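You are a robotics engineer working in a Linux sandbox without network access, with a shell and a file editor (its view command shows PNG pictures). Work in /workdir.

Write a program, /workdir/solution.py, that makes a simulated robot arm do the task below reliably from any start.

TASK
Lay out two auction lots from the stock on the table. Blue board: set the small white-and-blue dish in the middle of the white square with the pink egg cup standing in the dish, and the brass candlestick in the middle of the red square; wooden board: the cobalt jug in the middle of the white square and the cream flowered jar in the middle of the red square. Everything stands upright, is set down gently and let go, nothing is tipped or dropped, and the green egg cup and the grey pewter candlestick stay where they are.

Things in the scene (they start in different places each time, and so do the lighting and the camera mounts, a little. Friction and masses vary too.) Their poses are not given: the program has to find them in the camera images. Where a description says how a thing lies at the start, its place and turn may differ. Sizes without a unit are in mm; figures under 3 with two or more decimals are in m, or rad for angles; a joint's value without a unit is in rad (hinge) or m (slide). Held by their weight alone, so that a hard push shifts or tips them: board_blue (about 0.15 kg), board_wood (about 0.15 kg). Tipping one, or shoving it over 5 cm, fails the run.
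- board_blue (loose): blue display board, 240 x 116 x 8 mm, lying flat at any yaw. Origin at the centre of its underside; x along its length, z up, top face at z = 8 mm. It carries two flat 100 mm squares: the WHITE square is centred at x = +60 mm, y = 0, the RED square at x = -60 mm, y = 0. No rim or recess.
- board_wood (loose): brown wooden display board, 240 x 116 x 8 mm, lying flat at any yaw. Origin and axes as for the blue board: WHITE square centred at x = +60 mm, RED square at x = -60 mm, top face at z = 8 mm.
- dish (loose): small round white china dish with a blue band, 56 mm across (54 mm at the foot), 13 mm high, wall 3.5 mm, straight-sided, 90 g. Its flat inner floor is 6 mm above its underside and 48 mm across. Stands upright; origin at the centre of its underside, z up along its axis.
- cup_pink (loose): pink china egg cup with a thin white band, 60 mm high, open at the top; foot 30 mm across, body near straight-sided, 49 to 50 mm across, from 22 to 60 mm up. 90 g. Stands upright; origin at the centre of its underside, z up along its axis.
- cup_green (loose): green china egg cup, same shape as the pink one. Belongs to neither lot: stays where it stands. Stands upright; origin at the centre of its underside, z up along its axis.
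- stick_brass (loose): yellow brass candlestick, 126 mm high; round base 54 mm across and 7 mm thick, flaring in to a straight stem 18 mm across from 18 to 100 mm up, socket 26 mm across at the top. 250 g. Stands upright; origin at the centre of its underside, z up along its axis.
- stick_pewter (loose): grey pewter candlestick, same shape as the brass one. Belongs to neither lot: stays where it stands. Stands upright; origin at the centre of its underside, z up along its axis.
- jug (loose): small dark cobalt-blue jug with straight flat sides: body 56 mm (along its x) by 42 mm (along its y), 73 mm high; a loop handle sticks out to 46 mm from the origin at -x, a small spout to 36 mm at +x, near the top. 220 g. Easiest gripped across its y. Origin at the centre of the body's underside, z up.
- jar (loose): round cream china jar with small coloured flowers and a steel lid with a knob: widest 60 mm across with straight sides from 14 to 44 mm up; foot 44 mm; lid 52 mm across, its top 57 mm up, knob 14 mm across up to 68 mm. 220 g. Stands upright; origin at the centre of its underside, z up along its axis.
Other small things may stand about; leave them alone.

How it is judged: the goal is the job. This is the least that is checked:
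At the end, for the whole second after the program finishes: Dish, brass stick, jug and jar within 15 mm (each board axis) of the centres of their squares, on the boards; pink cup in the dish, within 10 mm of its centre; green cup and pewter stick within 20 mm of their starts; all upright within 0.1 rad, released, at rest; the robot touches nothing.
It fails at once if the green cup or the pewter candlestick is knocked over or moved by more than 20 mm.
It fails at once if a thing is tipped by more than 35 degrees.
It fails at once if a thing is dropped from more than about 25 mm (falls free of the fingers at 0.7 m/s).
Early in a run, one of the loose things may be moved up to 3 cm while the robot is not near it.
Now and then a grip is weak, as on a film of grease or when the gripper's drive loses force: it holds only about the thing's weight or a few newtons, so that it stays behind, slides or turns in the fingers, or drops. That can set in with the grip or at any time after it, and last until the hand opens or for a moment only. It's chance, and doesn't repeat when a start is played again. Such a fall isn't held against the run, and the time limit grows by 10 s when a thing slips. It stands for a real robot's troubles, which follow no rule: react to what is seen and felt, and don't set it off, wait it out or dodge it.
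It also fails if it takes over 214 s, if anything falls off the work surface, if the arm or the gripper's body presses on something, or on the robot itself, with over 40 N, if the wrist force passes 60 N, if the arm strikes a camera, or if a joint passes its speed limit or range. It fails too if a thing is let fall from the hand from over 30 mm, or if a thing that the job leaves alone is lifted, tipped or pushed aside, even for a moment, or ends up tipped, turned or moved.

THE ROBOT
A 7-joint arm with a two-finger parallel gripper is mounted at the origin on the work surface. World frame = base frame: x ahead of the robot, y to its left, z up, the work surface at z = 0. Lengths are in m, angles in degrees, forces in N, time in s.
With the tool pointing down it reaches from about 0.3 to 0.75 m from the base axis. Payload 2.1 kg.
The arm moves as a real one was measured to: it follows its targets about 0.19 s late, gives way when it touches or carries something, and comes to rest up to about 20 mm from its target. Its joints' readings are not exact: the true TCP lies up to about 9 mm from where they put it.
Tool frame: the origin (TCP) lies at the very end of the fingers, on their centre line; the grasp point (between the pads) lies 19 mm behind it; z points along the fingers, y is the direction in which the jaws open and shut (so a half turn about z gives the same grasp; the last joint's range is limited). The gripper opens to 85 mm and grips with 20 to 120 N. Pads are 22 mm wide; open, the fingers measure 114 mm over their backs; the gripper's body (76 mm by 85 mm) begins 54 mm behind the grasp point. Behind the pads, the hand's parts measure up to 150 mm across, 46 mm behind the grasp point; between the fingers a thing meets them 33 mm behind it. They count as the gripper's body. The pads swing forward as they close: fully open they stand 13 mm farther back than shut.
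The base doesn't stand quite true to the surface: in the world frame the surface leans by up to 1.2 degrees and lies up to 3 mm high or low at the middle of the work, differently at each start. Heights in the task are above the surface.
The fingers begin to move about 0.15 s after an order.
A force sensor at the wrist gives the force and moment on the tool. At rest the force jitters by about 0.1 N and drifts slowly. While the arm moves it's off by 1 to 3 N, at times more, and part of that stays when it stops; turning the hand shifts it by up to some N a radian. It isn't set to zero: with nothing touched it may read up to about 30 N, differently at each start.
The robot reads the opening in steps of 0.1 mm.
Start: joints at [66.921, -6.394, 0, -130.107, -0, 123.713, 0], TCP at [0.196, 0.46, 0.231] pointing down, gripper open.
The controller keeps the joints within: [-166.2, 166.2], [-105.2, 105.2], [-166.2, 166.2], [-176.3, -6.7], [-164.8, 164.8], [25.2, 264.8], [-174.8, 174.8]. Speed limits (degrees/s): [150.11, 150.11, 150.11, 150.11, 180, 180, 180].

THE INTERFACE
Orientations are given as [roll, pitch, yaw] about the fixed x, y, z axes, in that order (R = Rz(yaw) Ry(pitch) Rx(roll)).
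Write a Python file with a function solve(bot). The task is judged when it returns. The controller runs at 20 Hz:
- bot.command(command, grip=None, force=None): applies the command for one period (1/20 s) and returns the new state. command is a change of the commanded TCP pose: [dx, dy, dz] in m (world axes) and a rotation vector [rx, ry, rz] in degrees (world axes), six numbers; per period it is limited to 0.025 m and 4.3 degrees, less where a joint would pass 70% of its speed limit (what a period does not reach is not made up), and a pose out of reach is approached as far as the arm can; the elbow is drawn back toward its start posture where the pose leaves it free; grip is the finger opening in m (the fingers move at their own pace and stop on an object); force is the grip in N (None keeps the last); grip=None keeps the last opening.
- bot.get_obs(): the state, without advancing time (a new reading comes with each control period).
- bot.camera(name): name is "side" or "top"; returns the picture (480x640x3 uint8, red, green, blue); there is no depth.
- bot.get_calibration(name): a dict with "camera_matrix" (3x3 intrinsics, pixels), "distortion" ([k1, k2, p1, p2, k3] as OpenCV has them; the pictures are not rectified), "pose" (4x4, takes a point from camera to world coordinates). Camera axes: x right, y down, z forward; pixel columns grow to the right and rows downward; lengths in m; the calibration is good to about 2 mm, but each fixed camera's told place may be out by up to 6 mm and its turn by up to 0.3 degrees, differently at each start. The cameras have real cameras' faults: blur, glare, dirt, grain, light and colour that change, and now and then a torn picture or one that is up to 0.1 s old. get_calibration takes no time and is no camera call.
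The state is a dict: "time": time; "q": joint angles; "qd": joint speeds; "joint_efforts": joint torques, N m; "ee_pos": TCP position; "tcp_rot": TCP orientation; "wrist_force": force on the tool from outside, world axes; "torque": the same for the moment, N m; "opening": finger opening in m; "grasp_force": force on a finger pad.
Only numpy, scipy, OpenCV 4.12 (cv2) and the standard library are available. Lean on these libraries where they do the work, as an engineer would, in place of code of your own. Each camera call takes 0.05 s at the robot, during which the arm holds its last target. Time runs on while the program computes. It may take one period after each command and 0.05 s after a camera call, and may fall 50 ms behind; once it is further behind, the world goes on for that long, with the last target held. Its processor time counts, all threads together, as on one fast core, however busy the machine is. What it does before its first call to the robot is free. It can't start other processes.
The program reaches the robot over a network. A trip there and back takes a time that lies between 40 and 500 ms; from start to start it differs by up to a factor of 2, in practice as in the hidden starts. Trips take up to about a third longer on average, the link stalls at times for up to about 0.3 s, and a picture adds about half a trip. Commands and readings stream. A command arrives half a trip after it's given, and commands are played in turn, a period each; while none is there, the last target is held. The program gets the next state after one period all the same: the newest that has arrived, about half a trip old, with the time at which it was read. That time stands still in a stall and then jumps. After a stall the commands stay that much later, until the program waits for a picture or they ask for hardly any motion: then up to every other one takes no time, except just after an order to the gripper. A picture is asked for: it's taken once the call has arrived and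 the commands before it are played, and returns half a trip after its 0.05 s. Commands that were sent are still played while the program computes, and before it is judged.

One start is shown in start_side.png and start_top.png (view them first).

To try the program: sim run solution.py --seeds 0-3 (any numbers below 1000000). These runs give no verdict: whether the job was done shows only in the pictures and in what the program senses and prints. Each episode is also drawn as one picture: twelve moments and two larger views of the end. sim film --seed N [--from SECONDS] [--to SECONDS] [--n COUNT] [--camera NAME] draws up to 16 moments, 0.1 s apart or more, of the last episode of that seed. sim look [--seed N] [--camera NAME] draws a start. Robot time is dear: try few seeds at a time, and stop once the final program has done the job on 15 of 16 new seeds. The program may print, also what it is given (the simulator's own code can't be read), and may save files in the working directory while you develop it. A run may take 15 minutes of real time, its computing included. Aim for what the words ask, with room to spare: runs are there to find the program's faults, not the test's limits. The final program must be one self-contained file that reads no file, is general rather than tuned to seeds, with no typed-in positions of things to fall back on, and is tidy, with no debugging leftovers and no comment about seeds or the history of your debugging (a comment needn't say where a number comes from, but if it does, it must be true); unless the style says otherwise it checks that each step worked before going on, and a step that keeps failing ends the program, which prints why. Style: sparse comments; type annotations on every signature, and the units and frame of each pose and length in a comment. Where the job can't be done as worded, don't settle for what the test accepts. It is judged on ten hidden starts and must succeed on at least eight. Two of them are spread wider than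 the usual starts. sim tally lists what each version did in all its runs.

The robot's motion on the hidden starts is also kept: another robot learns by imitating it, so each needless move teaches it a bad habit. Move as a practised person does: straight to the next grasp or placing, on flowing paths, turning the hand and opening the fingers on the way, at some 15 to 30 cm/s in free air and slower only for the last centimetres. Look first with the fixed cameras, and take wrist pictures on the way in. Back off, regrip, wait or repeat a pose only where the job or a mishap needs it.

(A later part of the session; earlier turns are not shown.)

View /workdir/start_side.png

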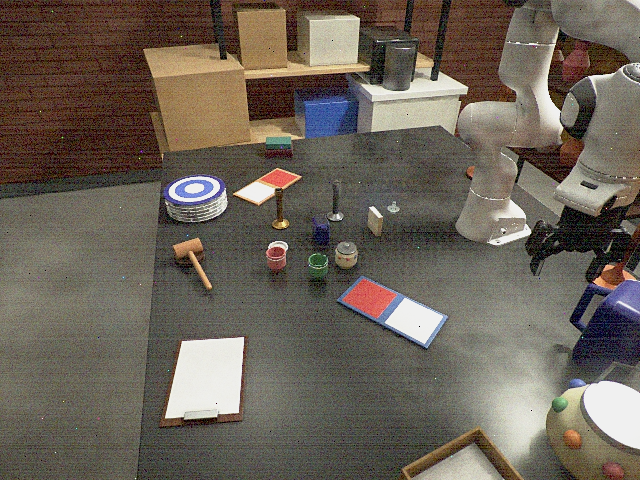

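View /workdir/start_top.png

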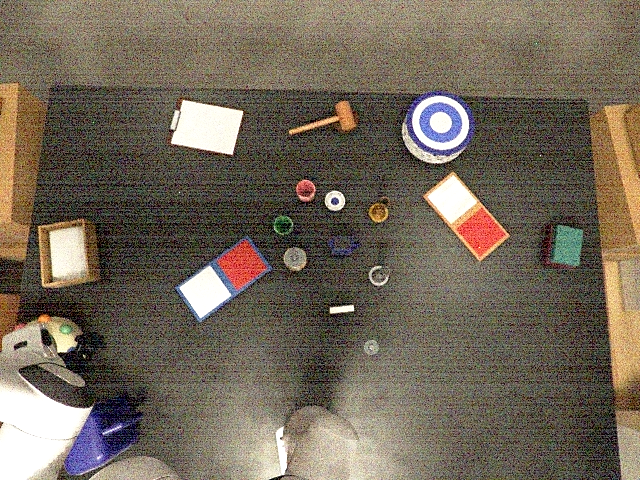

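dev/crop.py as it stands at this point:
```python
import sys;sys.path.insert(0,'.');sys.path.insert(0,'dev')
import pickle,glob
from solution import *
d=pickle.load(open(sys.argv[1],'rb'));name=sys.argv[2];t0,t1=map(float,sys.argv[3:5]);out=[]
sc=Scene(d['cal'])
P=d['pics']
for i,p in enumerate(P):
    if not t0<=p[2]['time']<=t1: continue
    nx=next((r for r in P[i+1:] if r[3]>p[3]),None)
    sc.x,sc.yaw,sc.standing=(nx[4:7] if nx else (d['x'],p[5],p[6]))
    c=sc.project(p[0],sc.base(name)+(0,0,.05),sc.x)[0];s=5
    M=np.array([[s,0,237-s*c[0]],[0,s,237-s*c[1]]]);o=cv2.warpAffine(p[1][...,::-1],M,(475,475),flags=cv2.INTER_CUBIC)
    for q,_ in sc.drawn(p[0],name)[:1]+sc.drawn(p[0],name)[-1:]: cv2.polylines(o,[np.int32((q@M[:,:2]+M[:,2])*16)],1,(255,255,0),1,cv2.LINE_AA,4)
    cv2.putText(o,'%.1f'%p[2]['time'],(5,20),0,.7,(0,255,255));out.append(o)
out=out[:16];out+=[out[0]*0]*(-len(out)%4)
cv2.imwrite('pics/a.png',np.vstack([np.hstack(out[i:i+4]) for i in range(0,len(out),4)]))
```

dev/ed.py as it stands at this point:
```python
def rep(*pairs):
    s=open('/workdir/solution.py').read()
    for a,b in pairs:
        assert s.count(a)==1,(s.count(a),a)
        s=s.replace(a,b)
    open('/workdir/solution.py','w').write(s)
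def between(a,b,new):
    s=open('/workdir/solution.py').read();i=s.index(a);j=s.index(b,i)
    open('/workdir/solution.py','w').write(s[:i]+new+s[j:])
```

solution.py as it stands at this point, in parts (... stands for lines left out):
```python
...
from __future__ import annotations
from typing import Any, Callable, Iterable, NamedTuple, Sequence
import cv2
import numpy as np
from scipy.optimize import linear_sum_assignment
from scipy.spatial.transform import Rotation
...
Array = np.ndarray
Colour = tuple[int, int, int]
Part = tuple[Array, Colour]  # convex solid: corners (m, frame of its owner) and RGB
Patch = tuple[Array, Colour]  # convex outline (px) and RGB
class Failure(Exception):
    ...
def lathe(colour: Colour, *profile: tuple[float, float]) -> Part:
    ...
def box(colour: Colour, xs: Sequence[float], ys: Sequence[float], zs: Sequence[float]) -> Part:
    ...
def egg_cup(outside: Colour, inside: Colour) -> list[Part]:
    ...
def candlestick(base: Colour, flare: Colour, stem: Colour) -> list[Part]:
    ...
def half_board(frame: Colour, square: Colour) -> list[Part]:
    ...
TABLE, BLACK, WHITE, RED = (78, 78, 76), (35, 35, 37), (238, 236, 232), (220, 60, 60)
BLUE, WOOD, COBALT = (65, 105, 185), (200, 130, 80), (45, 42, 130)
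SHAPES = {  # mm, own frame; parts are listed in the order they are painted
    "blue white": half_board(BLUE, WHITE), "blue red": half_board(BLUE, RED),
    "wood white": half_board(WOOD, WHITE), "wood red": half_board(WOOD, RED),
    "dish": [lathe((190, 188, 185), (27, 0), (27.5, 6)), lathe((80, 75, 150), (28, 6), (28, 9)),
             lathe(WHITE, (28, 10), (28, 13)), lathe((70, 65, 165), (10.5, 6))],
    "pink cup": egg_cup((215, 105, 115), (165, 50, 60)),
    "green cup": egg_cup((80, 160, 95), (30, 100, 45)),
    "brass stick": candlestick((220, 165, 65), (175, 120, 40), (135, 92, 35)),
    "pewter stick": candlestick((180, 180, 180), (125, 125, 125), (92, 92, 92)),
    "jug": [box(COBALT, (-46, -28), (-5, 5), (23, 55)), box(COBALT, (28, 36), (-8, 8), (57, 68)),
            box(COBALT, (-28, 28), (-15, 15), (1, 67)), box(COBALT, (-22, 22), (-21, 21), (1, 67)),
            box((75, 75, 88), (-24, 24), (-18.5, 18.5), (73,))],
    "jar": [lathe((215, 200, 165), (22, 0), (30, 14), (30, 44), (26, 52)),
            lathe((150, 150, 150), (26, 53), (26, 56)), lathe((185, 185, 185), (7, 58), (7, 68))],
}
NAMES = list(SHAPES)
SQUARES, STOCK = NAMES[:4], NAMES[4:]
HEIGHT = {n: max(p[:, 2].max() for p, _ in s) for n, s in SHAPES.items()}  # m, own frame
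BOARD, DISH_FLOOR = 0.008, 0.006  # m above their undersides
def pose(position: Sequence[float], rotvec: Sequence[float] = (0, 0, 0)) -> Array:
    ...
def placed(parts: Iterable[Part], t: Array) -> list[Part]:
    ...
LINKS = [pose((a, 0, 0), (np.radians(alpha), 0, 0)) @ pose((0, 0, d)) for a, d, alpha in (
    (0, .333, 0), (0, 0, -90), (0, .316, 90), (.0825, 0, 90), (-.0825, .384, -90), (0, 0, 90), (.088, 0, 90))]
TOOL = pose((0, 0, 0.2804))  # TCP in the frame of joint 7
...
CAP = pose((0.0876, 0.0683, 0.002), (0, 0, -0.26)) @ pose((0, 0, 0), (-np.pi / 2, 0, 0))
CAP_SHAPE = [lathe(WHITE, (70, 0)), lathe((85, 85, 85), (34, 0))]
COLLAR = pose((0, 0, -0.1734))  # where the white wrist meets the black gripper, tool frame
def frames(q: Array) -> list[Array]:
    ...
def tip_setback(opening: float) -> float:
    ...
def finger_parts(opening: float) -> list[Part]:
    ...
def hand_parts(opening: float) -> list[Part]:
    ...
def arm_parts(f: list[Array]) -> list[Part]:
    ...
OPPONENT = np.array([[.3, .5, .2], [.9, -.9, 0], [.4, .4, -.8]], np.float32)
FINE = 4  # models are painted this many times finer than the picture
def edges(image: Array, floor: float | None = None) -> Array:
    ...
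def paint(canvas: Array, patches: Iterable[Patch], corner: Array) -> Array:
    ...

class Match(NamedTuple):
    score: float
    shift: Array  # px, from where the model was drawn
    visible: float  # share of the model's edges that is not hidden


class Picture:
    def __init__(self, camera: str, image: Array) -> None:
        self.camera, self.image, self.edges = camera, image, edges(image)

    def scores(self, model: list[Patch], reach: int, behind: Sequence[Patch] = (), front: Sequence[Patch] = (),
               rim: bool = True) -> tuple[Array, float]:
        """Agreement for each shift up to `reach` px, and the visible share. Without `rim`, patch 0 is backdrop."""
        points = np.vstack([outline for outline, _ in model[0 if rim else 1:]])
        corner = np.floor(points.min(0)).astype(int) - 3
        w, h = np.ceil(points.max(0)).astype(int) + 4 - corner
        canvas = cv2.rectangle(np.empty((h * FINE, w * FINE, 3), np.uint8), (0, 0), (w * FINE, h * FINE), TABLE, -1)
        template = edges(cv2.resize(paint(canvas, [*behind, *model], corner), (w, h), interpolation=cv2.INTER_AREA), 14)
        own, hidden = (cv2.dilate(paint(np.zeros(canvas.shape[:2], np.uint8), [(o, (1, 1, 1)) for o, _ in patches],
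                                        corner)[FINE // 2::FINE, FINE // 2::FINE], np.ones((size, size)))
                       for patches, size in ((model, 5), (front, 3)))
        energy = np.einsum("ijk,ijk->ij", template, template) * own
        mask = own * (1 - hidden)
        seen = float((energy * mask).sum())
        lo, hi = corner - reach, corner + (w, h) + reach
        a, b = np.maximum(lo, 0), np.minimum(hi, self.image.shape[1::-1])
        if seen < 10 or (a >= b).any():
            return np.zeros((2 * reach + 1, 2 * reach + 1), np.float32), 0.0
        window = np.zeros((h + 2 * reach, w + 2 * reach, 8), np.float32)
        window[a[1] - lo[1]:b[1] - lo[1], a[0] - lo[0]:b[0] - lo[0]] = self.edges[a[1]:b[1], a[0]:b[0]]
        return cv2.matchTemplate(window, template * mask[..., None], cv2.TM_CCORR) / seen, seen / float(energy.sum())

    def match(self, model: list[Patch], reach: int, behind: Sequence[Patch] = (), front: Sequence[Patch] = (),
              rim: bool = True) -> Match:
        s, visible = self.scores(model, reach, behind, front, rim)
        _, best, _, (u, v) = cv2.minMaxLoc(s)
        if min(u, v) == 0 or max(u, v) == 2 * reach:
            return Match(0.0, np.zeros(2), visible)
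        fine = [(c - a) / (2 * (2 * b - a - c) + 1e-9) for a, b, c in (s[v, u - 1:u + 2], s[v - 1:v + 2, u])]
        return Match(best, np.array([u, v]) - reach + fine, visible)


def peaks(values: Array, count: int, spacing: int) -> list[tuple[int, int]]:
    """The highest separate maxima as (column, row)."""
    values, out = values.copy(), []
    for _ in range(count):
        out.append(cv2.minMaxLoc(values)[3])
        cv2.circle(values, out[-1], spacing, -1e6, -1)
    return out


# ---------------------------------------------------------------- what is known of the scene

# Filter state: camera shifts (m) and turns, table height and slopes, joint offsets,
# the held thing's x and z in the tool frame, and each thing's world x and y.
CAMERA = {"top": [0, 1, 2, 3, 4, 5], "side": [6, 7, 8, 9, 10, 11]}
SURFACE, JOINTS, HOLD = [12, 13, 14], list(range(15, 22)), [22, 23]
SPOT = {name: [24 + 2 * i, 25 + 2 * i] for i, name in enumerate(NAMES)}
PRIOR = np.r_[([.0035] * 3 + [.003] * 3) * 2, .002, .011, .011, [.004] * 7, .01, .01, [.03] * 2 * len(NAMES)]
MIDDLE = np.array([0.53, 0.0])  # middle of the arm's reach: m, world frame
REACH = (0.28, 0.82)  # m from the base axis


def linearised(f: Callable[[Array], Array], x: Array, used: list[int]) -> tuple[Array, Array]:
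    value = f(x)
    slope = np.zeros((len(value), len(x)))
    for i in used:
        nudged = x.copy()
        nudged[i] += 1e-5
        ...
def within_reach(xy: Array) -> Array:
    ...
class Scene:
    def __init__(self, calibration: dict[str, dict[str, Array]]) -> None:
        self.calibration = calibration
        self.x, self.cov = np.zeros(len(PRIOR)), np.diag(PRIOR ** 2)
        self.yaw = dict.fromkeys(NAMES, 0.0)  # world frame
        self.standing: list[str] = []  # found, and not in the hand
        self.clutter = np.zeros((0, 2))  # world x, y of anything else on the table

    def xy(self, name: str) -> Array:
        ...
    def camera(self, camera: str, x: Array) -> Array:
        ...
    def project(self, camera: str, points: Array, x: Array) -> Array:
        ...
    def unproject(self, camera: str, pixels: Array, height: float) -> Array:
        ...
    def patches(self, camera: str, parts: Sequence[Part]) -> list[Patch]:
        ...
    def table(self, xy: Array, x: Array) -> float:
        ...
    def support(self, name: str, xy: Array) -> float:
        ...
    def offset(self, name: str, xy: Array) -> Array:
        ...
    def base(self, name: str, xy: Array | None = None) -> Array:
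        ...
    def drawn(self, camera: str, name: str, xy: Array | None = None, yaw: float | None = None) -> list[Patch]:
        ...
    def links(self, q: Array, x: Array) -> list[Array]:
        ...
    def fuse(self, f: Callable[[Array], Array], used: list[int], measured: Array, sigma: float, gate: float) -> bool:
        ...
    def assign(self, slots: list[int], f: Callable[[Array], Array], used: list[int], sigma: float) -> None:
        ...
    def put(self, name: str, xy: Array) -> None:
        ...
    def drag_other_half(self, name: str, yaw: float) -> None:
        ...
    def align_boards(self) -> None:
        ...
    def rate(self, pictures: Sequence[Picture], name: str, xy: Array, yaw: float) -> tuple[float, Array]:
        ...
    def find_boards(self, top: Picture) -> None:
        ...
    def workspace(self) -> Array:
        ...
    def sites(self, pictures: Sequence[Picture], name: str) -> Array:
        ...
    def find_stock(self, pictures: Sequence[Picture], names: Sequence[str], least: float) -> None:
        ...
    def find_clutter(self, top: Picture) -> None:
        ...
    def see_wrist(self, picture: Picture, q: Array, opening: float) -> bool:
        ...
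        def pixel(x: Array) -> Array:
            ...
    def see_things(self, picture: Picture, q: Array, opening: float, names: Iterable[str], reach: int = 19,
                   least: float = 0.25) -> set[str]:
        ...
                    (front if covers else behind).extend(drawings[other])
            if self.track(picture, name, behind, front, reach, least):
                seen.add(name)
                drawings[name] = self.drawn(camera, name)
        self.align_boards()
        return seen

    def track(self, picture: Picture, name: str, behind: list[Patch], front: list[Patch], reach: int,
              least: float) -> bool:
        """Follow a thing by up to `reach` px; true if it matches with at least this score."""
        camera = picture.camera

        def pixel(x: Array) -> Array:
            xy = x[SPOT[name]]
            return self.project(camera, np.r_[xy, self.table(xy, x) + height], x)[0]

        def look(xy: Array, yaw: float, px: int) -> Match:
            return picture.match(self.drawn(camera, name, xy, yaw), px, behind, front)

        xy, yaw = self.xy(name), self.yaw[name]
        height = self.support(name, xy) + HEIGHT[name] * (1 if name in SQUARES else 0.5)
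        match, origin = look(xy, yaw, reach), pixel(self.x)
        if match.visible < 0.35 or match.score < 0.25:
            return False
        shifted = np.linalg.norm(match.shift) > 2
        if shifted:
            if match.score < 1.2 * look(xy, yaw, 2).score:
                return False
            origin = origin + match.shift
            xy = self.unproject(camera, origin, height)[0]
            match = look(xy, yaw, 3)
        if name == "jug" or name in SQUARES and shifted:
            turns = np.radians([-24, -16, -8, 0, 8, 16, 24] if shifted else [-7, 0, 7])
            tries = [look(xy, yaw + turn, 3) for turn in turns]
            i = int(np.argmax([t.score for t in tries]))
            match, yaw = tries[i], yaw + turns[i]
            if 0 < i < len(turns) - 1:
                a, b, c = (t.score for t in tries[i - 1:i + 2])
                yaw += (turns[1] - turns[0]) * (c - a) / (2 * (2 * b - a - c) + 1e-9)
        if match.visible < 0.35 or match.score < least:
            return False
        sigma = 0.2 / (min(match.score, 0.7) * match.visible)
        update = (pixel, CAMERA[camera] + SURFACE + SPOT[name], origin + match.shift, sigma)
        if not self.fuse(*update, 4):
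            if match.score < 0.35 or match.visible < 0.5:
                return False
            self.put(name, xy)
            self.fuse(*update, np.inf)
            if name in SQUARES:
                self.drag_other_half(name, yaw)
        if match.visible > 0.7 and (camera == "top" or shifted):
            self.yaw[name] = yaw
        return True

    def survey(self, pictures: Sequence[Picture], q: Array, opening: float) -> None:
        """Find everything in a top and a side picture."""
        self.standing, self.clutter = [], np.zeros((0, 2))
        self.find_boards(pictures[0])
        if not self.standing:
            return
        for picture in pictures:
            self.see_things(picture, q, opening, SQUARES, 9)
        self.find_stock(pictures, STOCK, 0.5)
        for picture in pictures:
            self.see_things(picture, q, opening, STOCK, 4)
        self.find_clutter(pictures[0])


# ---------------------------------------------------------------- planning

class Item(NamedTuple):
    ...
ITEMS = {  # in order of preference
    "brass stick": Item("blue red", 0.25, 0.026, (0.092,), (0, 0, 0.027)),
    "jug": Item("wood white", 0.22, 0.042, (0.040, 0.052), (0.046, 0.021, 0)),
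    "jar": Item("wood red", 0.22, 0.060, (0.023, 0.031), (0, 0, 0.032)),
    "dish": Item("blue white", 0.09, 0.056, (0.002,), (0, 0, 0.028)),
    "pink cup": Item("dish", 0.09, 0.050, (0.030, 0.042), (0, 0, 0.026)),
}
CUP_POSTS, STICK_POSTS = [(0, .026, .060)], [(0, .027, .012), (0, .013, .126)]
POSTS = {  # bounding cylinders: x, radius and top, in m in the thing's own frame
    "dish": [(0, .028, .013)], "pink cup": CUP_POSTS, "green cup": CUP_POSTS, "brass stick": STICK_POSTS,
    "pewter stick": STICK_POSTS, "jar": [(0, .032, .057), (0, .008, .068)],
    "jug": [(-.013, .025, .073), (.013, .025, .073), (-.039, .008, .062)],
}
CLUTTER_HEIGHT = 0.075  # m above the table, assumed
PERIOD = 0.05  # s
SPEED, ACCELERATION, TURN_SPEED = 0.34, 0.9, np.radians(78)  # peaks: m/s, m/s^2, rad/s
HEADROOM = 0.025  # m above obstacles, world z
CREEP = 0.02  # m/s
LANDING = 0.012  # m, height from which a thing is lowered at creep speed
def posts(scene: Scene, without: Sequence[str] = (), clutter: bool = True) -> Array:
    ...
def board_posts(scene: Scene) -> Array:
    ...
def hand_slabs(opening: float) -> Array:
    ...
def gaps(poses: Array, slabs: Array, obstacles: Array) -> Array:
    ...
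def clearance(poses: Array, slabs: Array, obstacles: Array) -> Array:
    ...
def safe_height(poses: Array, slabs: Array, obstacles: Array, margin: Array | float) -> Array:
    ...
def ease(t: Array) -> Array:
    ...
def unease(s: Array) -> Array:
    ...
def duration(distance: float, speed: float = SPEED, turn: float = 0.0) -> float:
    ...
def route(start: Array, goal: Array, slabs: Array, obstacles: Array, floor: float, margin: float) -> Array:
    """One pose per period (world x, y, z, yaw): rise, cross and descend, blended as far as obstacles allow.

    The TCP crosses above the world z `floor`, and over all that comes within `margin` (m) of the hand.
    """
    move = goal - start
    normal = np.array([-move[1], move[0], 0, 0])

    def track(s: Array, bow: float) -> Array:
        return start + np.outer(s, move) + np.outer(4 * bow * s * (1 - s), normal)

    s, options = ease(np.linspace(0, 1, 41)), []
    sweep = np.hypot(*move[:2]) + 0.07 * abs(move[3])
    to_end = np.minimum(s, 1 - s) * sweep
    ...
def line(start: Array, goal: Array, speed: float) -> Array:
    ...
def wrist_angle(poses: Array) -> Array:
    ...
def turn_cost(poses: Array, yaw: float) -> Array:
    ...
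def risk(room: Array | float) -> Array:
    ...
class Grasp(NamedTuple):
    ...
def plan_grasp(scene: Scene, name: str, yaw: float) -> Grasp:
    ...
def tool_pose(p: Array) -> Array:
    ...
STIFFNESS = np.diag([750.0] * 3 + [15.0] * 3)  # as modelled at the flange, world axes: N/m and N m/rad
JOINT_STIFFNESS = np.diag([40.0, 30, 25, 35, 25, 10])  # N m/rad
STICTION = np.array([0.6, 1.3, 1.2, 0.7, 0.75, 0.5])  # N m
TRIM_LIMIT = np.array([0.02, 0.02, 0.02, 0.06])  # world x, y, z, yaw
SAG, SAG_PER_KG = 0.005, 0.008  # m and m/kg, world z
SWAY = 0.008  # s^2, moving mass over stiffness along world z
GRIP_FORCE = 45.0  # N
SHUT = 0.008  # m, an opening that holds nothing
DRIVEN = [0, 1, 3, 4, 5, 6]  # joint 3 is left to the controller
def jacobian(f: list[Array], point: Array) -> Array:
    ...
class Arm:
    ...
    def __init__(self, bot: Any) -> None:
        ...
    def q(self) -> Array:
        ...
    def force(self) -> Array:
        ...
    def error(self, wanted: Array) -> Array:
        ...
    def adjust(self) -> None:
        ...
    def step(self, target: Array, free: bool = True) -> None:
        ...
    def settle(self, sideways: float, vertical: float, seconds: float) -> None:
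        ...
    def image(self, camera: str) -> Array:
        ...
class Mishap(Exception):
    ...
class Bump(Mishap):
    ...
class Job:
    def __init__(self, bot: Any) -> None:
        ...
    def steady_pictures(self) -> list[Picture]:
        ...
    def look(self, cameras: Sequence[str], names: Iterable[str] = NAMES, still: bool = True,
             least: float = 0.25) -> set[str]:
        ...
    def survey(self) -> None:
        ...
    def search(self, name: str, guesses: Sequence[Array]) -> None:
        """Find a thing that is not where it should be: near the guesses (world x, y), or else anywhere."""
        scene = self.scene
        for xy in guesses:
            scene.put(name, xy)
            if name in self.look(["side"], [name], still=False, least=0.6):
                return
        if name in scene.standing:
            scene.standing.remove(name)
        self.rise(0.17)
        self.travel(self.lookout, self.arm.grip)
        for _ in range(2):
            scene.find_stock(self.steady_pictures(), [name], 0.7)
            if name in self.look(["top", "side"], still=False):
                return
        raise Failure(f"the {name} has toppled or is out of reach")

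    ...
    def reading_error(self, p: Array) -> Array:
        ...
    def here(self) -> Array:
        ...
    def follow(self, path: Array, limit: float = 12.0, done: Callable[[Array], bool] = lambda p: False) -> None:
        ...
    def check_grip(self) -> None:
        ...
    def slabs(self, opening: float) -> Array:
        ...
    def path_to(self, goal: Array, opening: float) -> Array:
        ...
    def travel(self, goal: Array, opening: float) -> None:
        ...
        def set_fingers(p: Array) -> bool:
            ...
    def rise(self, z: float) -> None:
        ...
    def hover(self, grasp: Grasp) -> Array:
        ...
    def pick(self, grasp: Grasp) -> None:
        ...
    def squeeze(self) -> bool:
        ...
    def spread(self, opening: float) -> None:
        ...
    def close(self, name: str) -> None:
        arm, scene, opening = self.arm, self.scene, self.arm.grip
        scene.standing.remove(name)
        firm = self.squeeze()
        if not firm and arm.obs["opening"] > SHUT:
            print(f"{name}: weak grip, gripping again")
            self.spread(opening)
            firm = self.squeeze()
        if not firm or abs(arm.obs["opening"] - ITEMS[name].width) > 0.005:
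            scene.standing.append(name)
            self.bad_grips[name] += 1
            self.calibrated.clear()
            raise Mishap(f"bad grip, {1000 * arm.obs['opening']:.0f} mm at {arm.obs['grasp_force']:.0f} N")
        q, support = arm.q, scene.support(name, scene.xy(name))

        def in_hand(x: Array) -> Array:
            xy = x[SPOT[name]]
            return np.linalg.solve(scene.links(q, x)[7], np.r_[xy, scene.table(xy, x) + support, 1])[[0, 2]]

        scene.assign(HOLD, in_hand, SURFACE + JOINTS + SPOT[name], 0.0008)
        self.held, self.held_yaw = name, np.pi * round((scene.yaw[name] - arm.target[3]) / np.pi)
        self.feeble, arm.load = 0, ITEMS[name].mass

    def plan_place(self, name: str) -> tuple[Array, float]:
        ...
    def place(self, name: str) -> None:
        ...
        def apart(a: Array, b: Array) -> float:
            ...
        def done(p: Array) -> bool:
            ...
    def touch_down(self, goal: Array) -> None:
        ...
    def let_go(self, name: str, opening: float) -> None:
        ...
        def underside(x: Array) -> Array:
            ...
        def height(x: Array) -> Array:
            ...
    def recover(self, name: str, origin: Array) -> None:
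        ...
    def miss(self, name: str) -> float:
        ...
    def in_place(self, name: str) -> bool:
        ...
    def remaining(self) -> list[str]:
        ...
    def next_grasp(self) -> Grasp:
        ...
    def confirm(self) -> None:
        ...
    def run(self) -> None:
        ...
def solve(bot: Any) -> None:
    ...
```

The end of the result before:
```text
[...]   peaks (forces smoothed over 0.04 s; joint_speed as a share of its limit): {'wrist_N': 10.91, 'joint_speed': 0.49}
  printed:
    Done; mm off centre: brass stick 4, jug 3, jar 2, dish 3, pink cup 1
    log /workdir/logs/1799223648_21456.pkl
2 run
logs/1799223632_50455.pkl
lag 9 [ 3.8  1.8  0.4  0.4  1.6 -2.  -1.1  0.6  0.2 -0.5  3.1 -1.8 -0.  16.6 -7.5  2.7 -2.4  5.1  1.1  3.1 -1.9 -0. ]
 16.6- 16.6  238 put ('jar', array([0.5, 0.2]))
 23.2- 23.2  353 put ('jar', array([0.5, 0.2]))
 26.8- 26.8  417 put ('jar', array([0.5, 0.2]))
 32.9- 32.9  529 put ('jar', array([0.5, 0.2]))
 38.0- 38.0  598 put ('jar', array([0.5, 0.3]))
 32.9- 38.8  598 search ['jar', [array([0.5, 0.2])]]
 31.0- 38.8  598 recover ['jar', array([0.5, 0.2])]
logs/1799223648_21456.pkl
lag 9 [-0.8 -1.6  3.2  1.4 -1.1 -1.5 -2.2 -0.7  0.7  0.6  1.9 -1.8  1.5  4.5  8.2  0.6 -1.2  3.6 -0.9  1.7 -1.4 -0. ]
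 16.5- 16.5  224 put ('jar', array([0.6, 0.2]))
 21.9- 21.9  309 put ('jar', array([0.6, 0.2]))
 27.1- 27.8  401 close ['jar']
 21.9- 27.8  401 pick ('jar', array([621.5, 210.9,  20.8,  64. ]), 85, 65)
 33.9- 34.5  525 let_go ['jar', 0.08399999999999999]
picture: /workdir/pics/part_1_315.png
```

```bash
cd /workdir; python3 dev/crop.py logs/1799223632_50455.pkl jar 0.9 34; cp pics/a.png pics/b.png; python3 dev/crop.py logs/1799223648_21456.pkl jar 0.9 27; python3 - <<'E'
import pickle,glob
for f in sorted(glob.glob('logs/*'))[-2:]:
    print([(round(e[1],1),e[4][0],(e[4][1]*1e3).round()) for e in pickle.load(open(f,'rb'))['ev'] if e[0]=='put'])
E
```

View /workdir/pics/b.png

View /workdir/pics/a.png

```text
[(1.2, 'blue white', array([445., 331.])), (1.2, 'blue red', array([347., 400.])), (1.2, 'wood white', array([ 438., -251.])), (1.2, 'wood red', array([ 391., -361.])), (1.2, 'dish', array([543., 144.])), (1.2, 'pink cup', array([ 479., -101.])), (1.2, 'green cup', array([573., -41.])), (1.2, 'brass stick', array([507.,  57.])), (1.2, 'pewter stick', array([ 614., -110.])), (1.2, 'jug', array([632.,  14.])), (1.2, 'jar', array([548., 233.])), (13.0, 'jug', array([654.,  17.])), (16.6, 'jar', array([533., 177.])), (23.2, 'jar', array([546., 229.])), (26.8, 'jar', array([532., 178.])), (32.9, 'jar', array([532., 179.])), (38.0, 'jar', array([524., 255.]))]
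[(1.6, 'blue white', array([437., 336.])), (1.6, 'blue red', array([429., 216.])), (1.6, 'wood white', array([ 548., -294.])), (1.6, 'wood red', array([ 547., -414.])), (1.6, 'dish', array([424.,  77.])), (1.6, 'pink cup', array([509.,   2.])), (1.6, 'green cup', array([581.,  55.])), (1.6, 'brass stick', array([717., -30.])), (1.6, 'pewter stick', array([649., -87.])), (1.6, 'jug', array([ 542., -111.])), (1.6, 'jar', array([620., 210.])), (7.7, 'blue white', array([428., 311.])), (7.7, 'blue red', array([419., 190.])), (16.5, 'jar', array([612., 161.])), (21.9, 'jar', array([622., 211.]))]
```

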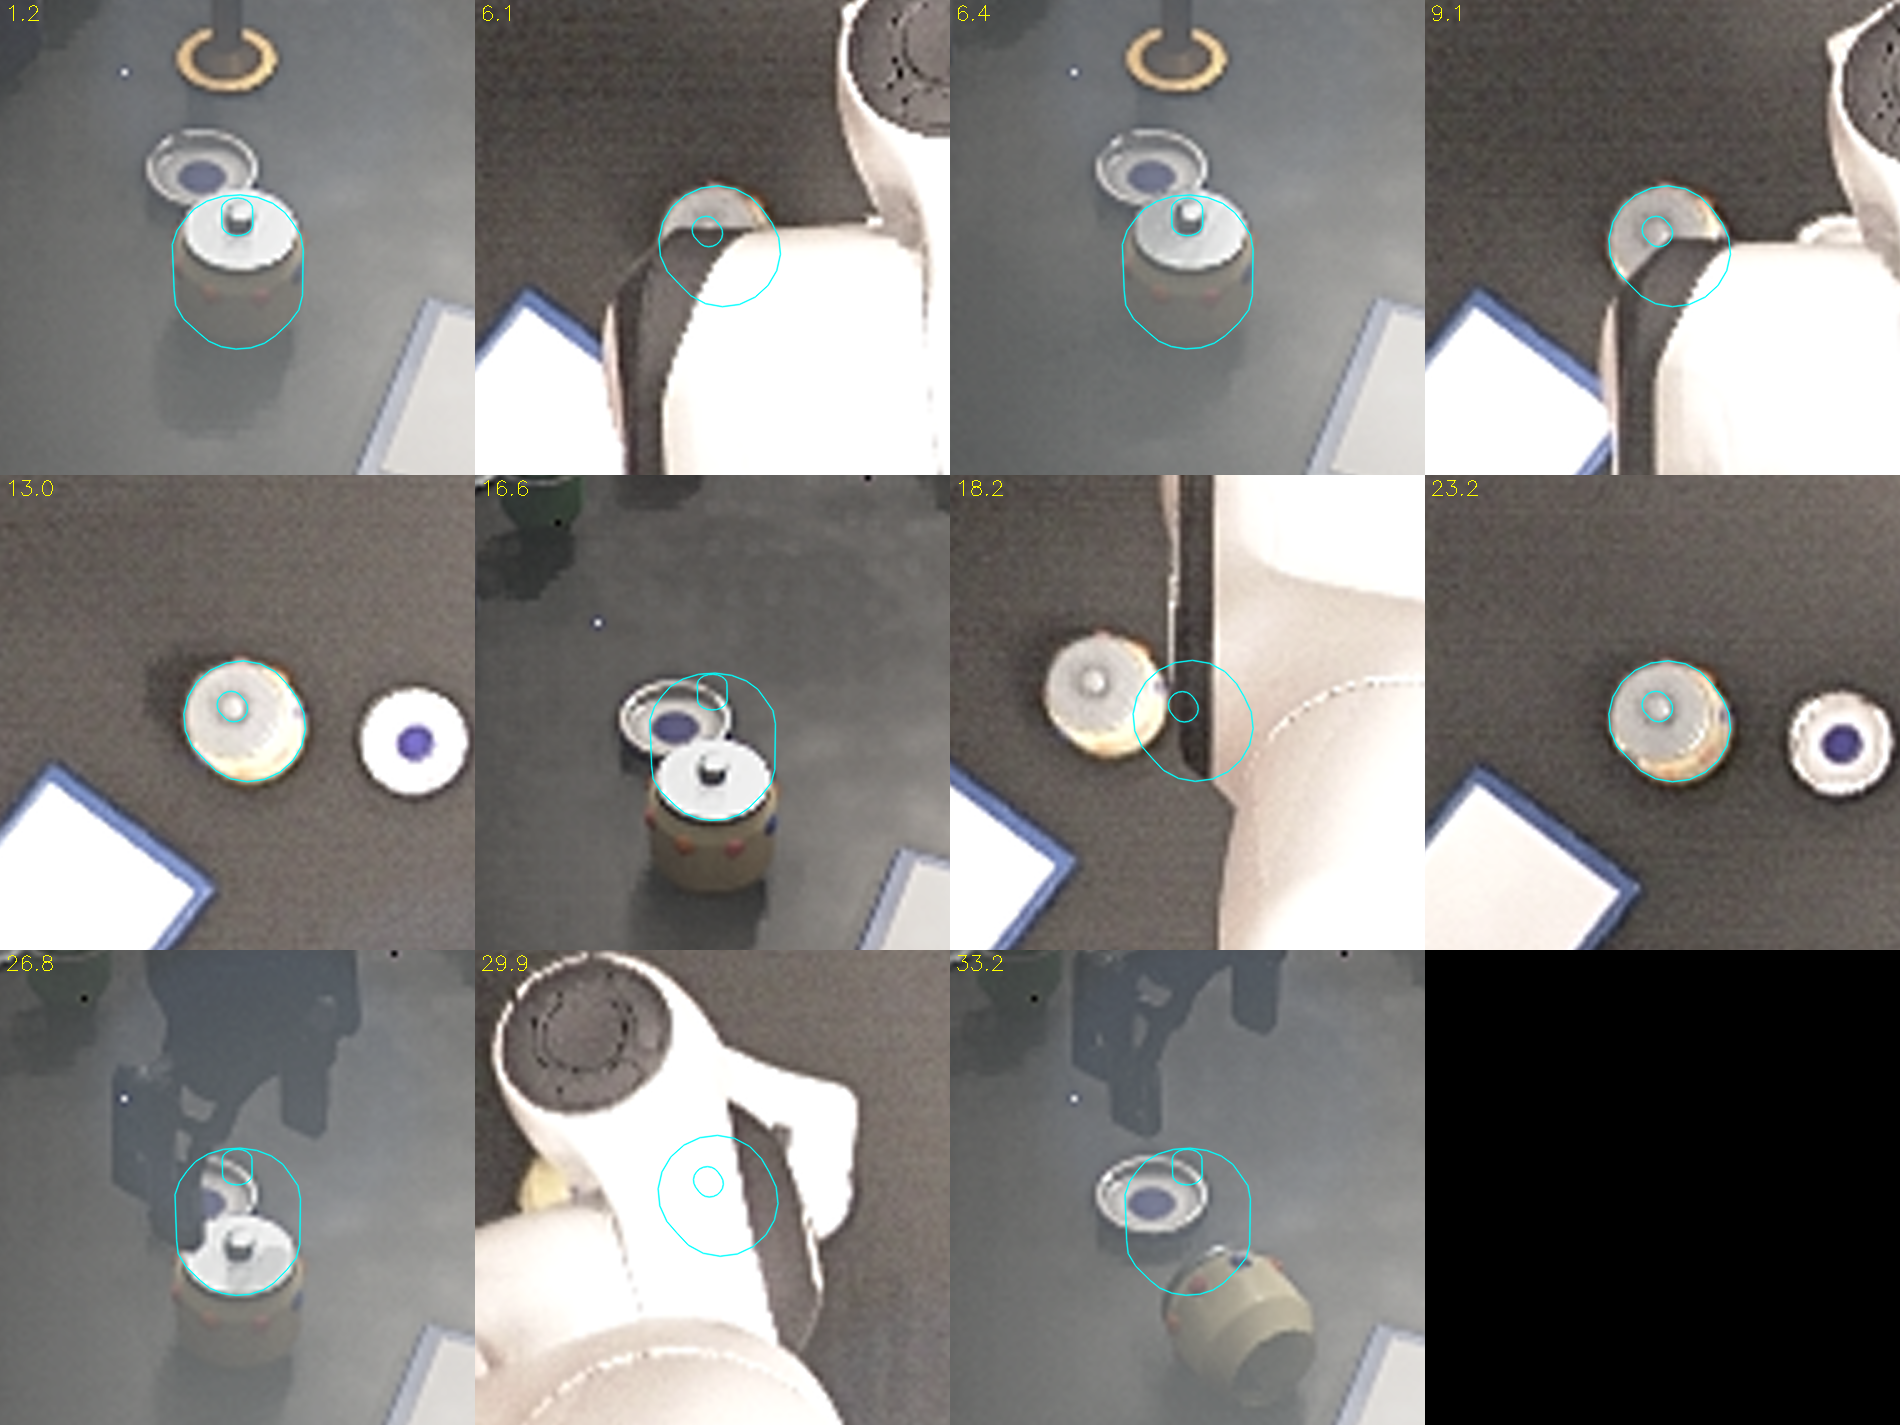

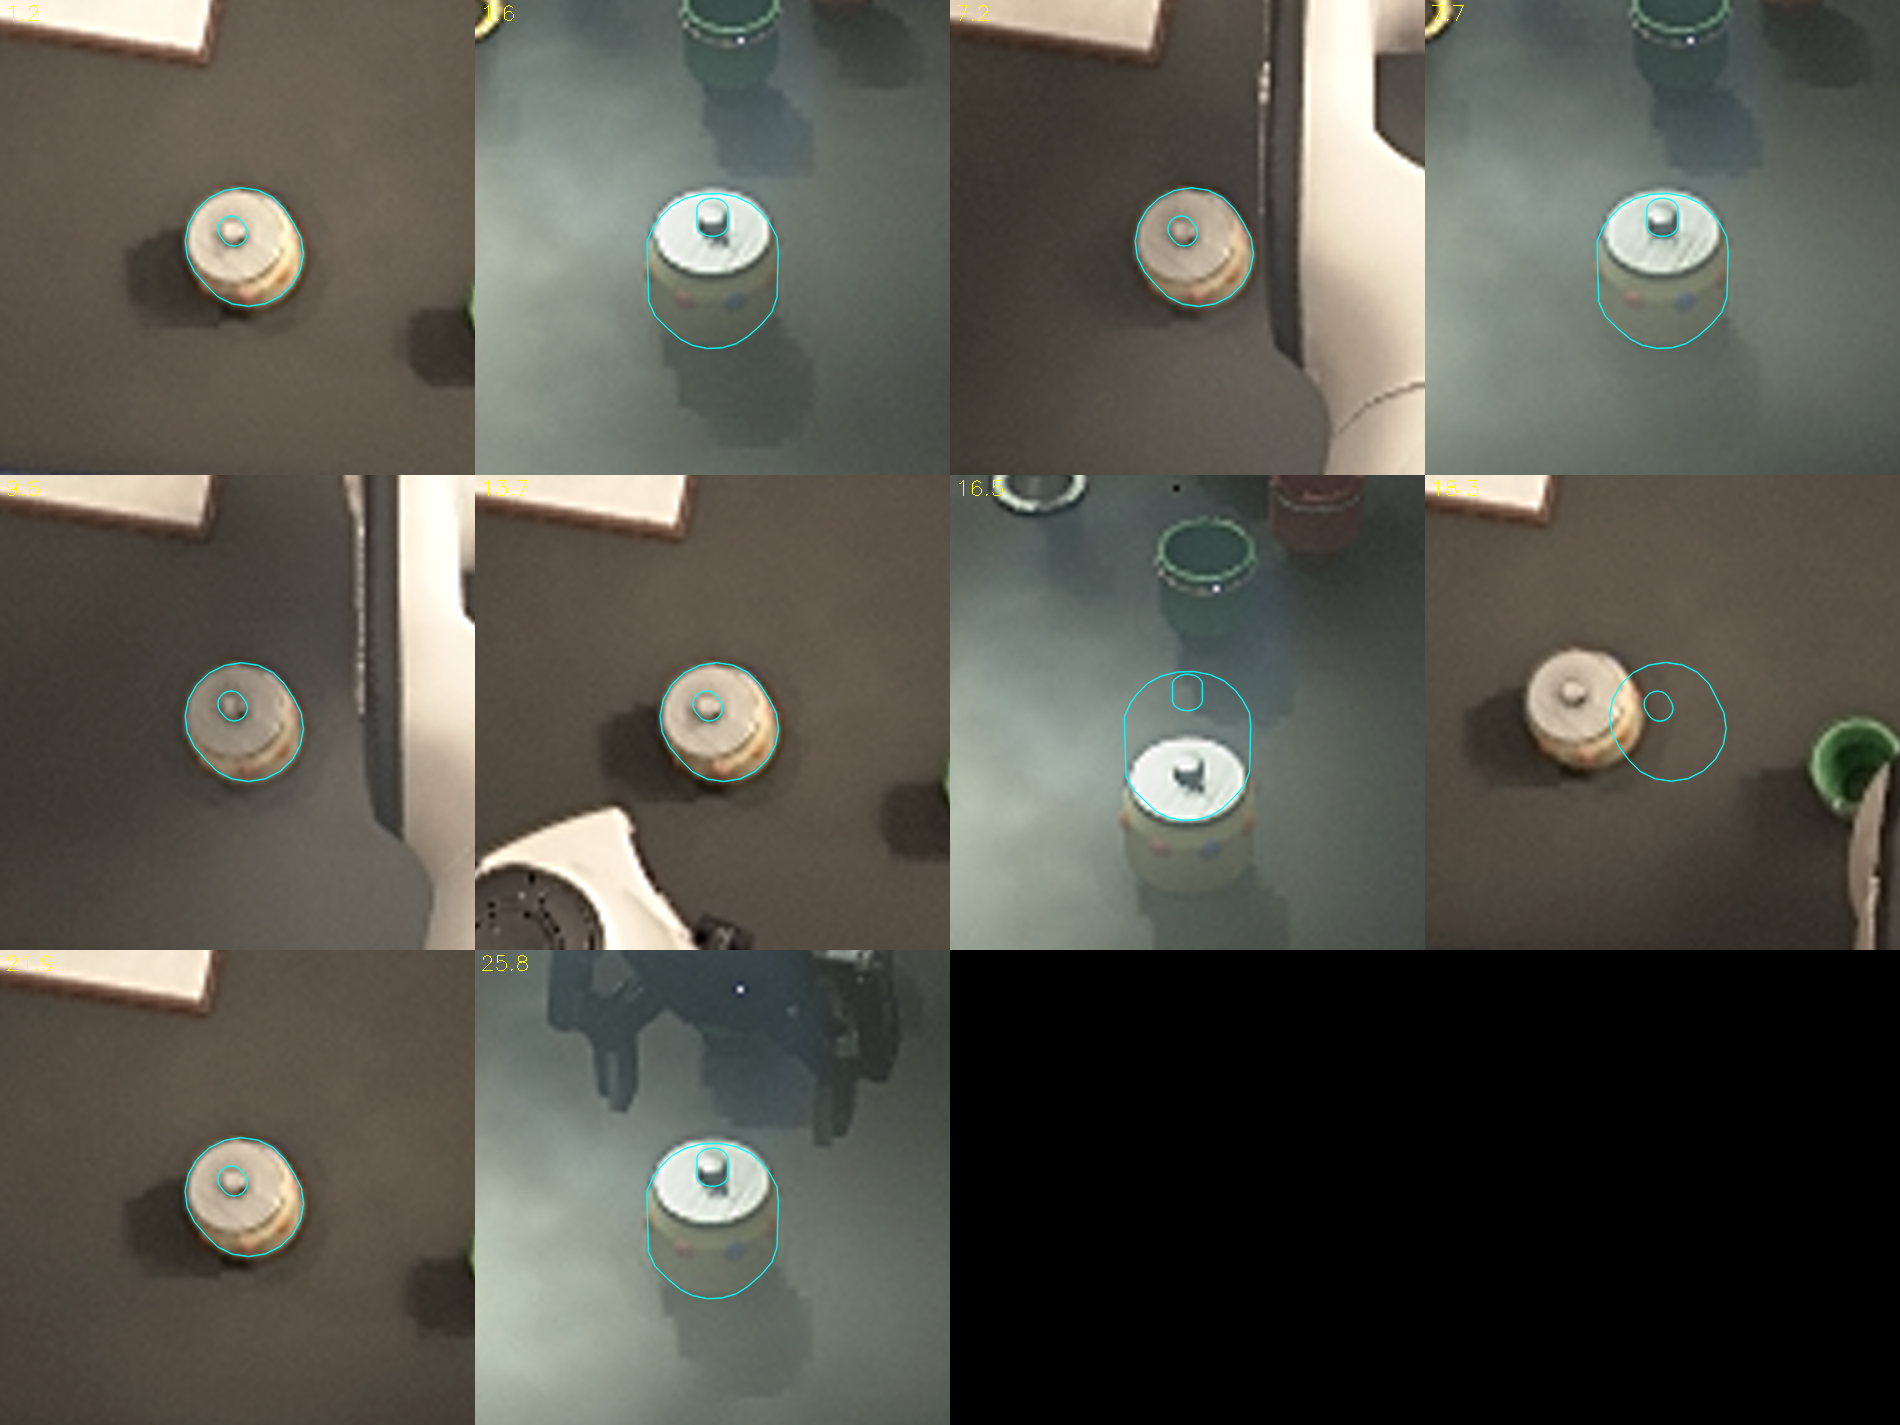

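```bash
cd /workdir; cp solution.py dev/v11.py; python3 - <<'E'
import sys;sys.path.insert(0,'dev')
from ed import *
between("class Picture:","def peaks(",'''class Picture:
    def __init__(self, camera: str, image: Array) -> None:
        self.camera, self.image, self.edges = camera, image, edges(image)

    def window(self, lo: Array, hi: Array) -> Array:
        """The edges between two corners (px), blank outside the picture."""
        out = np.zeros((*(hi - lo)[::-1], 8), np.float32)
        a, b = np.maximum(lo, 0), np.minimum(hi, self.image.shape[1::-1])
        if (a < b).all():
            out[a[1] - lo[1]:b[1] - lo[1], a[0] - lo[0]:b[0] - lo[0]] = self.edges[a[1]:b[1], a[0]:b[0]]
        return out

    def scores(self, model: list[Patch], reach: int, behind: Sequence[Patch] = (), front: Sequence[Patch] = (),
               rim: bool = True, earlier: Picture | None = None) -> tuple[Array, float]:
        """Agreement for each shift up to `reach` px, and the visible share.

        Without `rim`, patch 0 is only a backdrop. With `earlier`, that picture stands in for the painted model.
        """
        points = np.vstack([outline for outline, _ in model[0 if rim else 1:]])
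        lo, hi = np.floor(points.min(0)).astype(int) - 3, np.ceil(points.max(0)).astype(int) + 4
        w, h = hi - lo

        def cover(patches: Sequence[Patch], size: int) -> Array:
            mask = paint(np.zeros((h * FINE, w * FINE), np.uint8), [(o, (1, 1, 1)) for o, _ in patches], lo)
            return cv2.dilate(mask[FINE // 2::FINE, FINE // 2::FINE], np.ones((size, size)))

        if earlier:
            template, own = earlier.window(lo, hi), cover(model, 3)
        else:
            canvas = cv2.merge([np.full((h * FINE, w * FINE), level, np.uint8) for level in TABLE])
            painted = cv2.resize(paint(canvas, [*behind, *model], lo), (w, h), interpolation=cv2.INTER_AREA)
            template, own = edges(painted, 14), cover(model, 5)
        energy = np.einsum("ijk,ijk->ij", template, template) * own
        mask = own * (1 - cover(front, 3))
        seen = float((energy * mask).sum())
        if seen < 10:
            return np.zeros((2 * reach + 1, 2 * reach + 1), np.float32), 0.0
        agreement = cv2.matchTemplate(self.window(lo - reach, hi + reach), template * mask[..., None], cv2.TM_CCORR)
        return agreement / seen, seen / float(energy.sum())

    def match(self, model: list[Patch], reach: int, behind: Sequence[Patch] = (), front: Sequence[Patch] = (),
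              rim: bool = True, earlier: Picture | None = None) -> Match:
        """The best shift up to `reach` px."""
        s, visible = self.scores(model, reach, behind, front, rim, earlier)
        _, best, _, (u, v) = cv2.minMaxLoc(s)
        if min(u, v) == 0 or max(u, v) == 2 * reach:
            return Match(0.0, np.zeros(2), visible)
        fine = [vertex(*s[v, u - 1:u + 2]), vertex(*s[v - 1:v + 2, u])]
        return Match(best, np.array([u, v]) - reach + fine, visible)


def vertex(a: float, b: float, c: float) -> float:
    """Where the parabola through three samples peaks, in steps from the middle one."""
    return (c - a) / (2 * (2 * b - a - c) + 1e-9)


''')
between("    def track(","    def survey(self, pictures",'''    def anchor(self, camera: str, name: str, x: Array) -> tuple[Array, float]:
        """A point on the thing's axis in px, and its height above the table."""
        xy = x[SPOT[name]]
        height = self.support(name, self.xy(name)) + HEIGHT[name] * (1 if name in SQUARES else 0.5)
        return self.project(camera, np.r_[xy, self.table(xy, x) + height], x)[0], height

    def recall(self, picture: Picture, name: str, front: list[Patch], reach: int) -> Array | None:
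        """The anchor (px) of an untouched thing, found by how it looked at first."""
        if name not in self.first_look:
            return None
        earlier, outline, pixel = self.first_look[name][picture.camera]
        match = picture.match(outline, reach, front=front, earlier=earlier)
        return pixel + match.shift if match.score > 0.5 and match.visible > 0.35 else None

    def track(self, picture: Picture, name: str, behind: list[Patch], front: list[Patch], reach: int,
              least: float) -> bool:
        """Follow a thing by up to `reach` px; true if it is recalled, or matches with at least this score."""
        camera, xy, yaw = picture.camera, self.xy(name), self.yaw[name]
        expected, height = self.anchor(camera, name, self.x)

        def look(turn: float, px: int) -> Match:
            return picture.match(self.drawn(camera, name, xy, yaw + turn), px, behind, front)

        pixel = self.recall(picture, name, front, reach)
        recalled = pixel is not None
        if not recalled:
            wide, pixel = look(0, reach), expected
            lost = self.cov[SPOT[name][0], SPOT[name][0]] > 0.02 ** 2
            farthest = np.inf if lost else 0.04 if name in SQUARES or name in self.first_look else 0.022
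            distance = np.linalg.norm(self.unproject(camera, expected + wide.shift, height)[0] - xy)
            if distance < farthest and wide.score > max(least if lost else 0.4, 1.2 * look(0, 2).score):
                pixel = expected + wide.shift
        shifted = np.linalg.norm(pixel - expected) > 1.5
        if shifted:
            xy = self.unproject(camera, pixel, height)[0]
        else:
            pixel = expected
        step = np.radians(8)
        count = 3 if shifted and (name == "jug" or name in SQUARES) else 1 if name == "jug" else 0
        tries = [look(i * step, 3) for i in range(-count, count + 1)]
        best = int(np.argmax([t.score for t in tries]))
        match = tries[best]
        if match.visible < 0.35 or match.score < (0.45 if recalled else least):
            if not (recalled and shifted):
                return recalled
            match = Match(0.5, np.zeros(2), 0.6)
        elif match.visible > 0.7 and (camera == "top" or shifted):
            between = vertex(*(t.score for t in tries[best - 1:best + 2])) if 0 < best < 2 * count else 0
            yaw += (best - count + between) * step
        update = (lambda x: self.anchor(camera, name, x)[0], CAMERA[camera] + SURFACE + SPOT[name],
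                  pixel + match.shift, 0.2 / (min(match.score, 0.7) * match.visible))
        if not self.fuse(*update, 4):
            if not shifted or match.visible < 0.5 and not recalled:
                return recalled
            self.put(name, xy)
            self.fuse(*update, np.inf)
            if name in SQUARES:
                self.drag_other_half(name, yaw)
        self.yaw[name] = yaw
        return True

''')
rep(("""        self.find_clutter(pictures[0])
""","""        self.find_clutter(pictures[0])
        for name in set(STOCK) & set(self.standing):
            self.first_look[name] = {p.camera: (p, self.drawn(p.camera, name), self.anchor(p.camera, name, self.x)[0])
                                     for p in pictures}
"""),
("self.standing, self.clutter = [], np.zeros((0, 2))","self.standing, self.first_look, self.clutter = [], {}, np.zeros((0, 2))"),
("        self.clutter = np.zeros((0, 2))  #","        # For each untouched thing and camera: the first picture, and the thing's outline and anchor (px) in it.\n        self.first_look: dict[str, dict[str, tuple[Picture, list[Patch], Array]]] = {}\n        self.clutter = np.zeros((0, 2))  #"),
("        scene.standing.remove(name)\n        firm","        scene.standing.remove(name)\n        scene.first_look.pop(name, None)\n        firm"))
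E
awk 'length>120{print FILENAME":"NR": "length}' solution.py
cat > dev/rp2.py <<'E'
import sys;sys.path.insert(0,'.')
import pickle,glob,time
from multiprocessing import Pool
from solution import *
def replay(f):
    d=pickle.load(open(f,'rb'));S=d['steps'];P=d['pics'];sc=Scene(d['cal']);n=sum(p[3]==0 for p in P)
    end=min([e[3] for e in d['ev'] if e[0]=='search']+[1e9])
    sc.survey([Picture(c,np.uint8(np.mean([p[1] for p in P[:n] if p[0]==c],0))) for c in('top','side')],np.radians(P[0][2]['q']),.085)
    E=[(p[3]+.1+i*1e-3,'pic',p) for i,p in enumerate(P[n:])]
    for nm,t0,t1,k,a in d['ev']:
        if nm=='close': E+=[(max(i for i in range(k) if S[i][4]>0)+1.5,'rm',a[0]),(k,'close',a[0])]
        if nm=='let_go': E+=[(max(i for i in range(k) if S[i][4]==0)+1.5,'go',a[0]),(k+.2,'add',a[0])]
    first=True;log=[];put=sc.put;now=[0,''];rec=sc.recall;R=[0,0];T=[];unseen=set()
    sc.put=lambda n,xy:(log.append('%s %.0fmm %.0fs %s'%(n,np.linalg.norm(xy-sc.xy(n))*1e3,*now)),put(n,xy))
    for k,t,a in sorted(E,key=lambda e:e[0]):
        if k>=end:break
        if t=='pic':
            t0=time.process_time();pc=Picture(a[0],a[1]);q=np.radians(a[2]['q']);now[:]=a[2]['time'],a[0]
            if a[0]=='top' or first:
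                sc.see_wrist(pc,q,a[2]['opening']);first=first and a[0]=='top'
            seen=sc.see_things(pc,q,a[2]['opening'],NAMES);T.append(time.process_time()-t0);unseen-=seen;last=(seen,a[0]);continue
        q=np.radians(S[int(k)-1][0]['q'])
        if t=='rm':
            if a not in last[0] and last[1]=='side':log.append('BLIND '+a)
            a in sc.standing and sc.standing.remove(a);sc.first_look.pop(a,None)
        if t=='add':sc.standing.append(a);unseen.add(a)
        if t=='close':
            sc.assign(HOLD,lambda x:np.linalg.solve(sc.links(q,x)[7],np.r_[x[SPOT[a]],sc.table(x[SPOT[a]],x),1])[[0,2]],SURFACE+JOINTS+SPOT[a],.0008);hy=sc.yaw[a]-S[int(k)-1][1][3]
        if t=='go':
            u=lambda x:(sc.links(q,x)[7]@(x[22],0,x[23],1))[:3]
            sc.fuse(lambda x:u(x)[2:]-sc.table(u(x)[:2],x),SURFACE+JOINTS+HOLD,np.array([sc.support(a,u(sc.x)[:2])]),.0012,3);sc.assign(SPOT[a],lambda x:u(x)[:2],JOINTS+HOLD,.002);sc.yaw[a]=S[int(k)-1][1][3]+hy
    diff=max(np.linalg.norm(sc.xy(n)-sc.xy(ITEMS[n].goal)-d['x'][SPOT[n]]+d['x'][SPOT[ITEMS[n].goal]]) for n in ITEMS) if end>1e8 else 0
    return f[-12:],log,unseen,'diff %.1f'%(diff*1e3),'%.0f ms'%(np.mean(T)*1e3)
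if __name__=='__main__':
    for r in Pool(4).map(replay,sorted(glob.glob('logs/*'))):print(*r)
E
python3 dev/rp2.py; python3 dev/t6.py | awk '{print $3}' | sort | uniq -c
```

```text
28_17351.pkl ['brass stick 16mm 6s side'] set() diff 0.9 149 ms
59_31723.pkl ['dish 20mm 6s side'] set() diff 0.6 159 ms
60_46474.pkl ['blue white 18mm 7s top', 'blue red 18mm 7s top'] set() diff 0.8 152 ms
61_82965.pkl ['dish 21mm 12s top'] set() diff 4.0 184 ms
67_99817.pkl ['jug 29mm 5s side', 'brass stick 10mm 13s side'] set() diff 0.9 149 ms
08_82886.pkl ['pink cup 25mm 7s top'] set() diff 3.0 142 ms
09_10164.pkl ['blue white 18mm 6s side', 'blue red 17mm 6s side'] set() diff 0.7 140 ms
14_37803.pkl ['jug 24mm 6s side'] set() diff 0.5 135 ms
14_97602.pkl ['dish 20mm 8s top'] set() diff 0.8 172 ms
792_5517.pkl ['dish 22mm 6s top'] set() diff 0.5 140 ms
95_35893.pkl ['pink cup 18mm 6s side'] set() diff 0.9 138 ms
06_54789.pkl ['jug 23mm 6s top'] set() diff 0.4 197 ms
23_28558.pkl ['brass stick 24mm 6s side'] set() diff 0.0 125 ms
01_61324.pkl ['brass stick 27mm 7s side'] set() diff 0.7 135 ms
04_47638.pkl ['pink cup 25mm 5s top'] set() diff 0.3 130 ms
06_84388.pkl ['jar 15mm 12s top'] set() diff 0.7 146 ms
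08_65406.pkl ['blue white 30mm 7s top', 'blue red 31mm 7s top'] set() diff 2.0 146 ms
503_8901.pkl ['brass stick 16mm 7s side'] set() diff 0.0 169 ms
39_68696.pkl ['blue white 20mm 6s top', 'blue red 20mm 6s top'] set() diff 0.0 187 ms
542_8503.pkl ['jar 29mm 7s top'] set() diff 0.0 160 ms
55_83459.pkl ['wood white 26mm 7s top', 'wood red 24mm 7s top'] set() diff 0.0 139 ms
83_81234.pkl ['jug 30mm 6s side'] set() diff 0.9 146 ms
85_91732.pkl ['dish 21mm 7s top'] set() diff 0.3 190 ms
92_84705.pkl ['blue white 15mm 7s top', 'blue red 14mm 7s top', 'BLIND jug'] set() diff 0.9 206 ms
13_82637.pkl ['dish 20mm 7s top'] set() diff 0.7 196 ms
32_50455.pkl ['jug 24mm 6s side'] set() diff 0.0 156 ms
48_21456.pkl ['blue white 27mm 7s top', 'blue red 29mm 7s top'] set() diff 1.4 172 ms
     42 low
```

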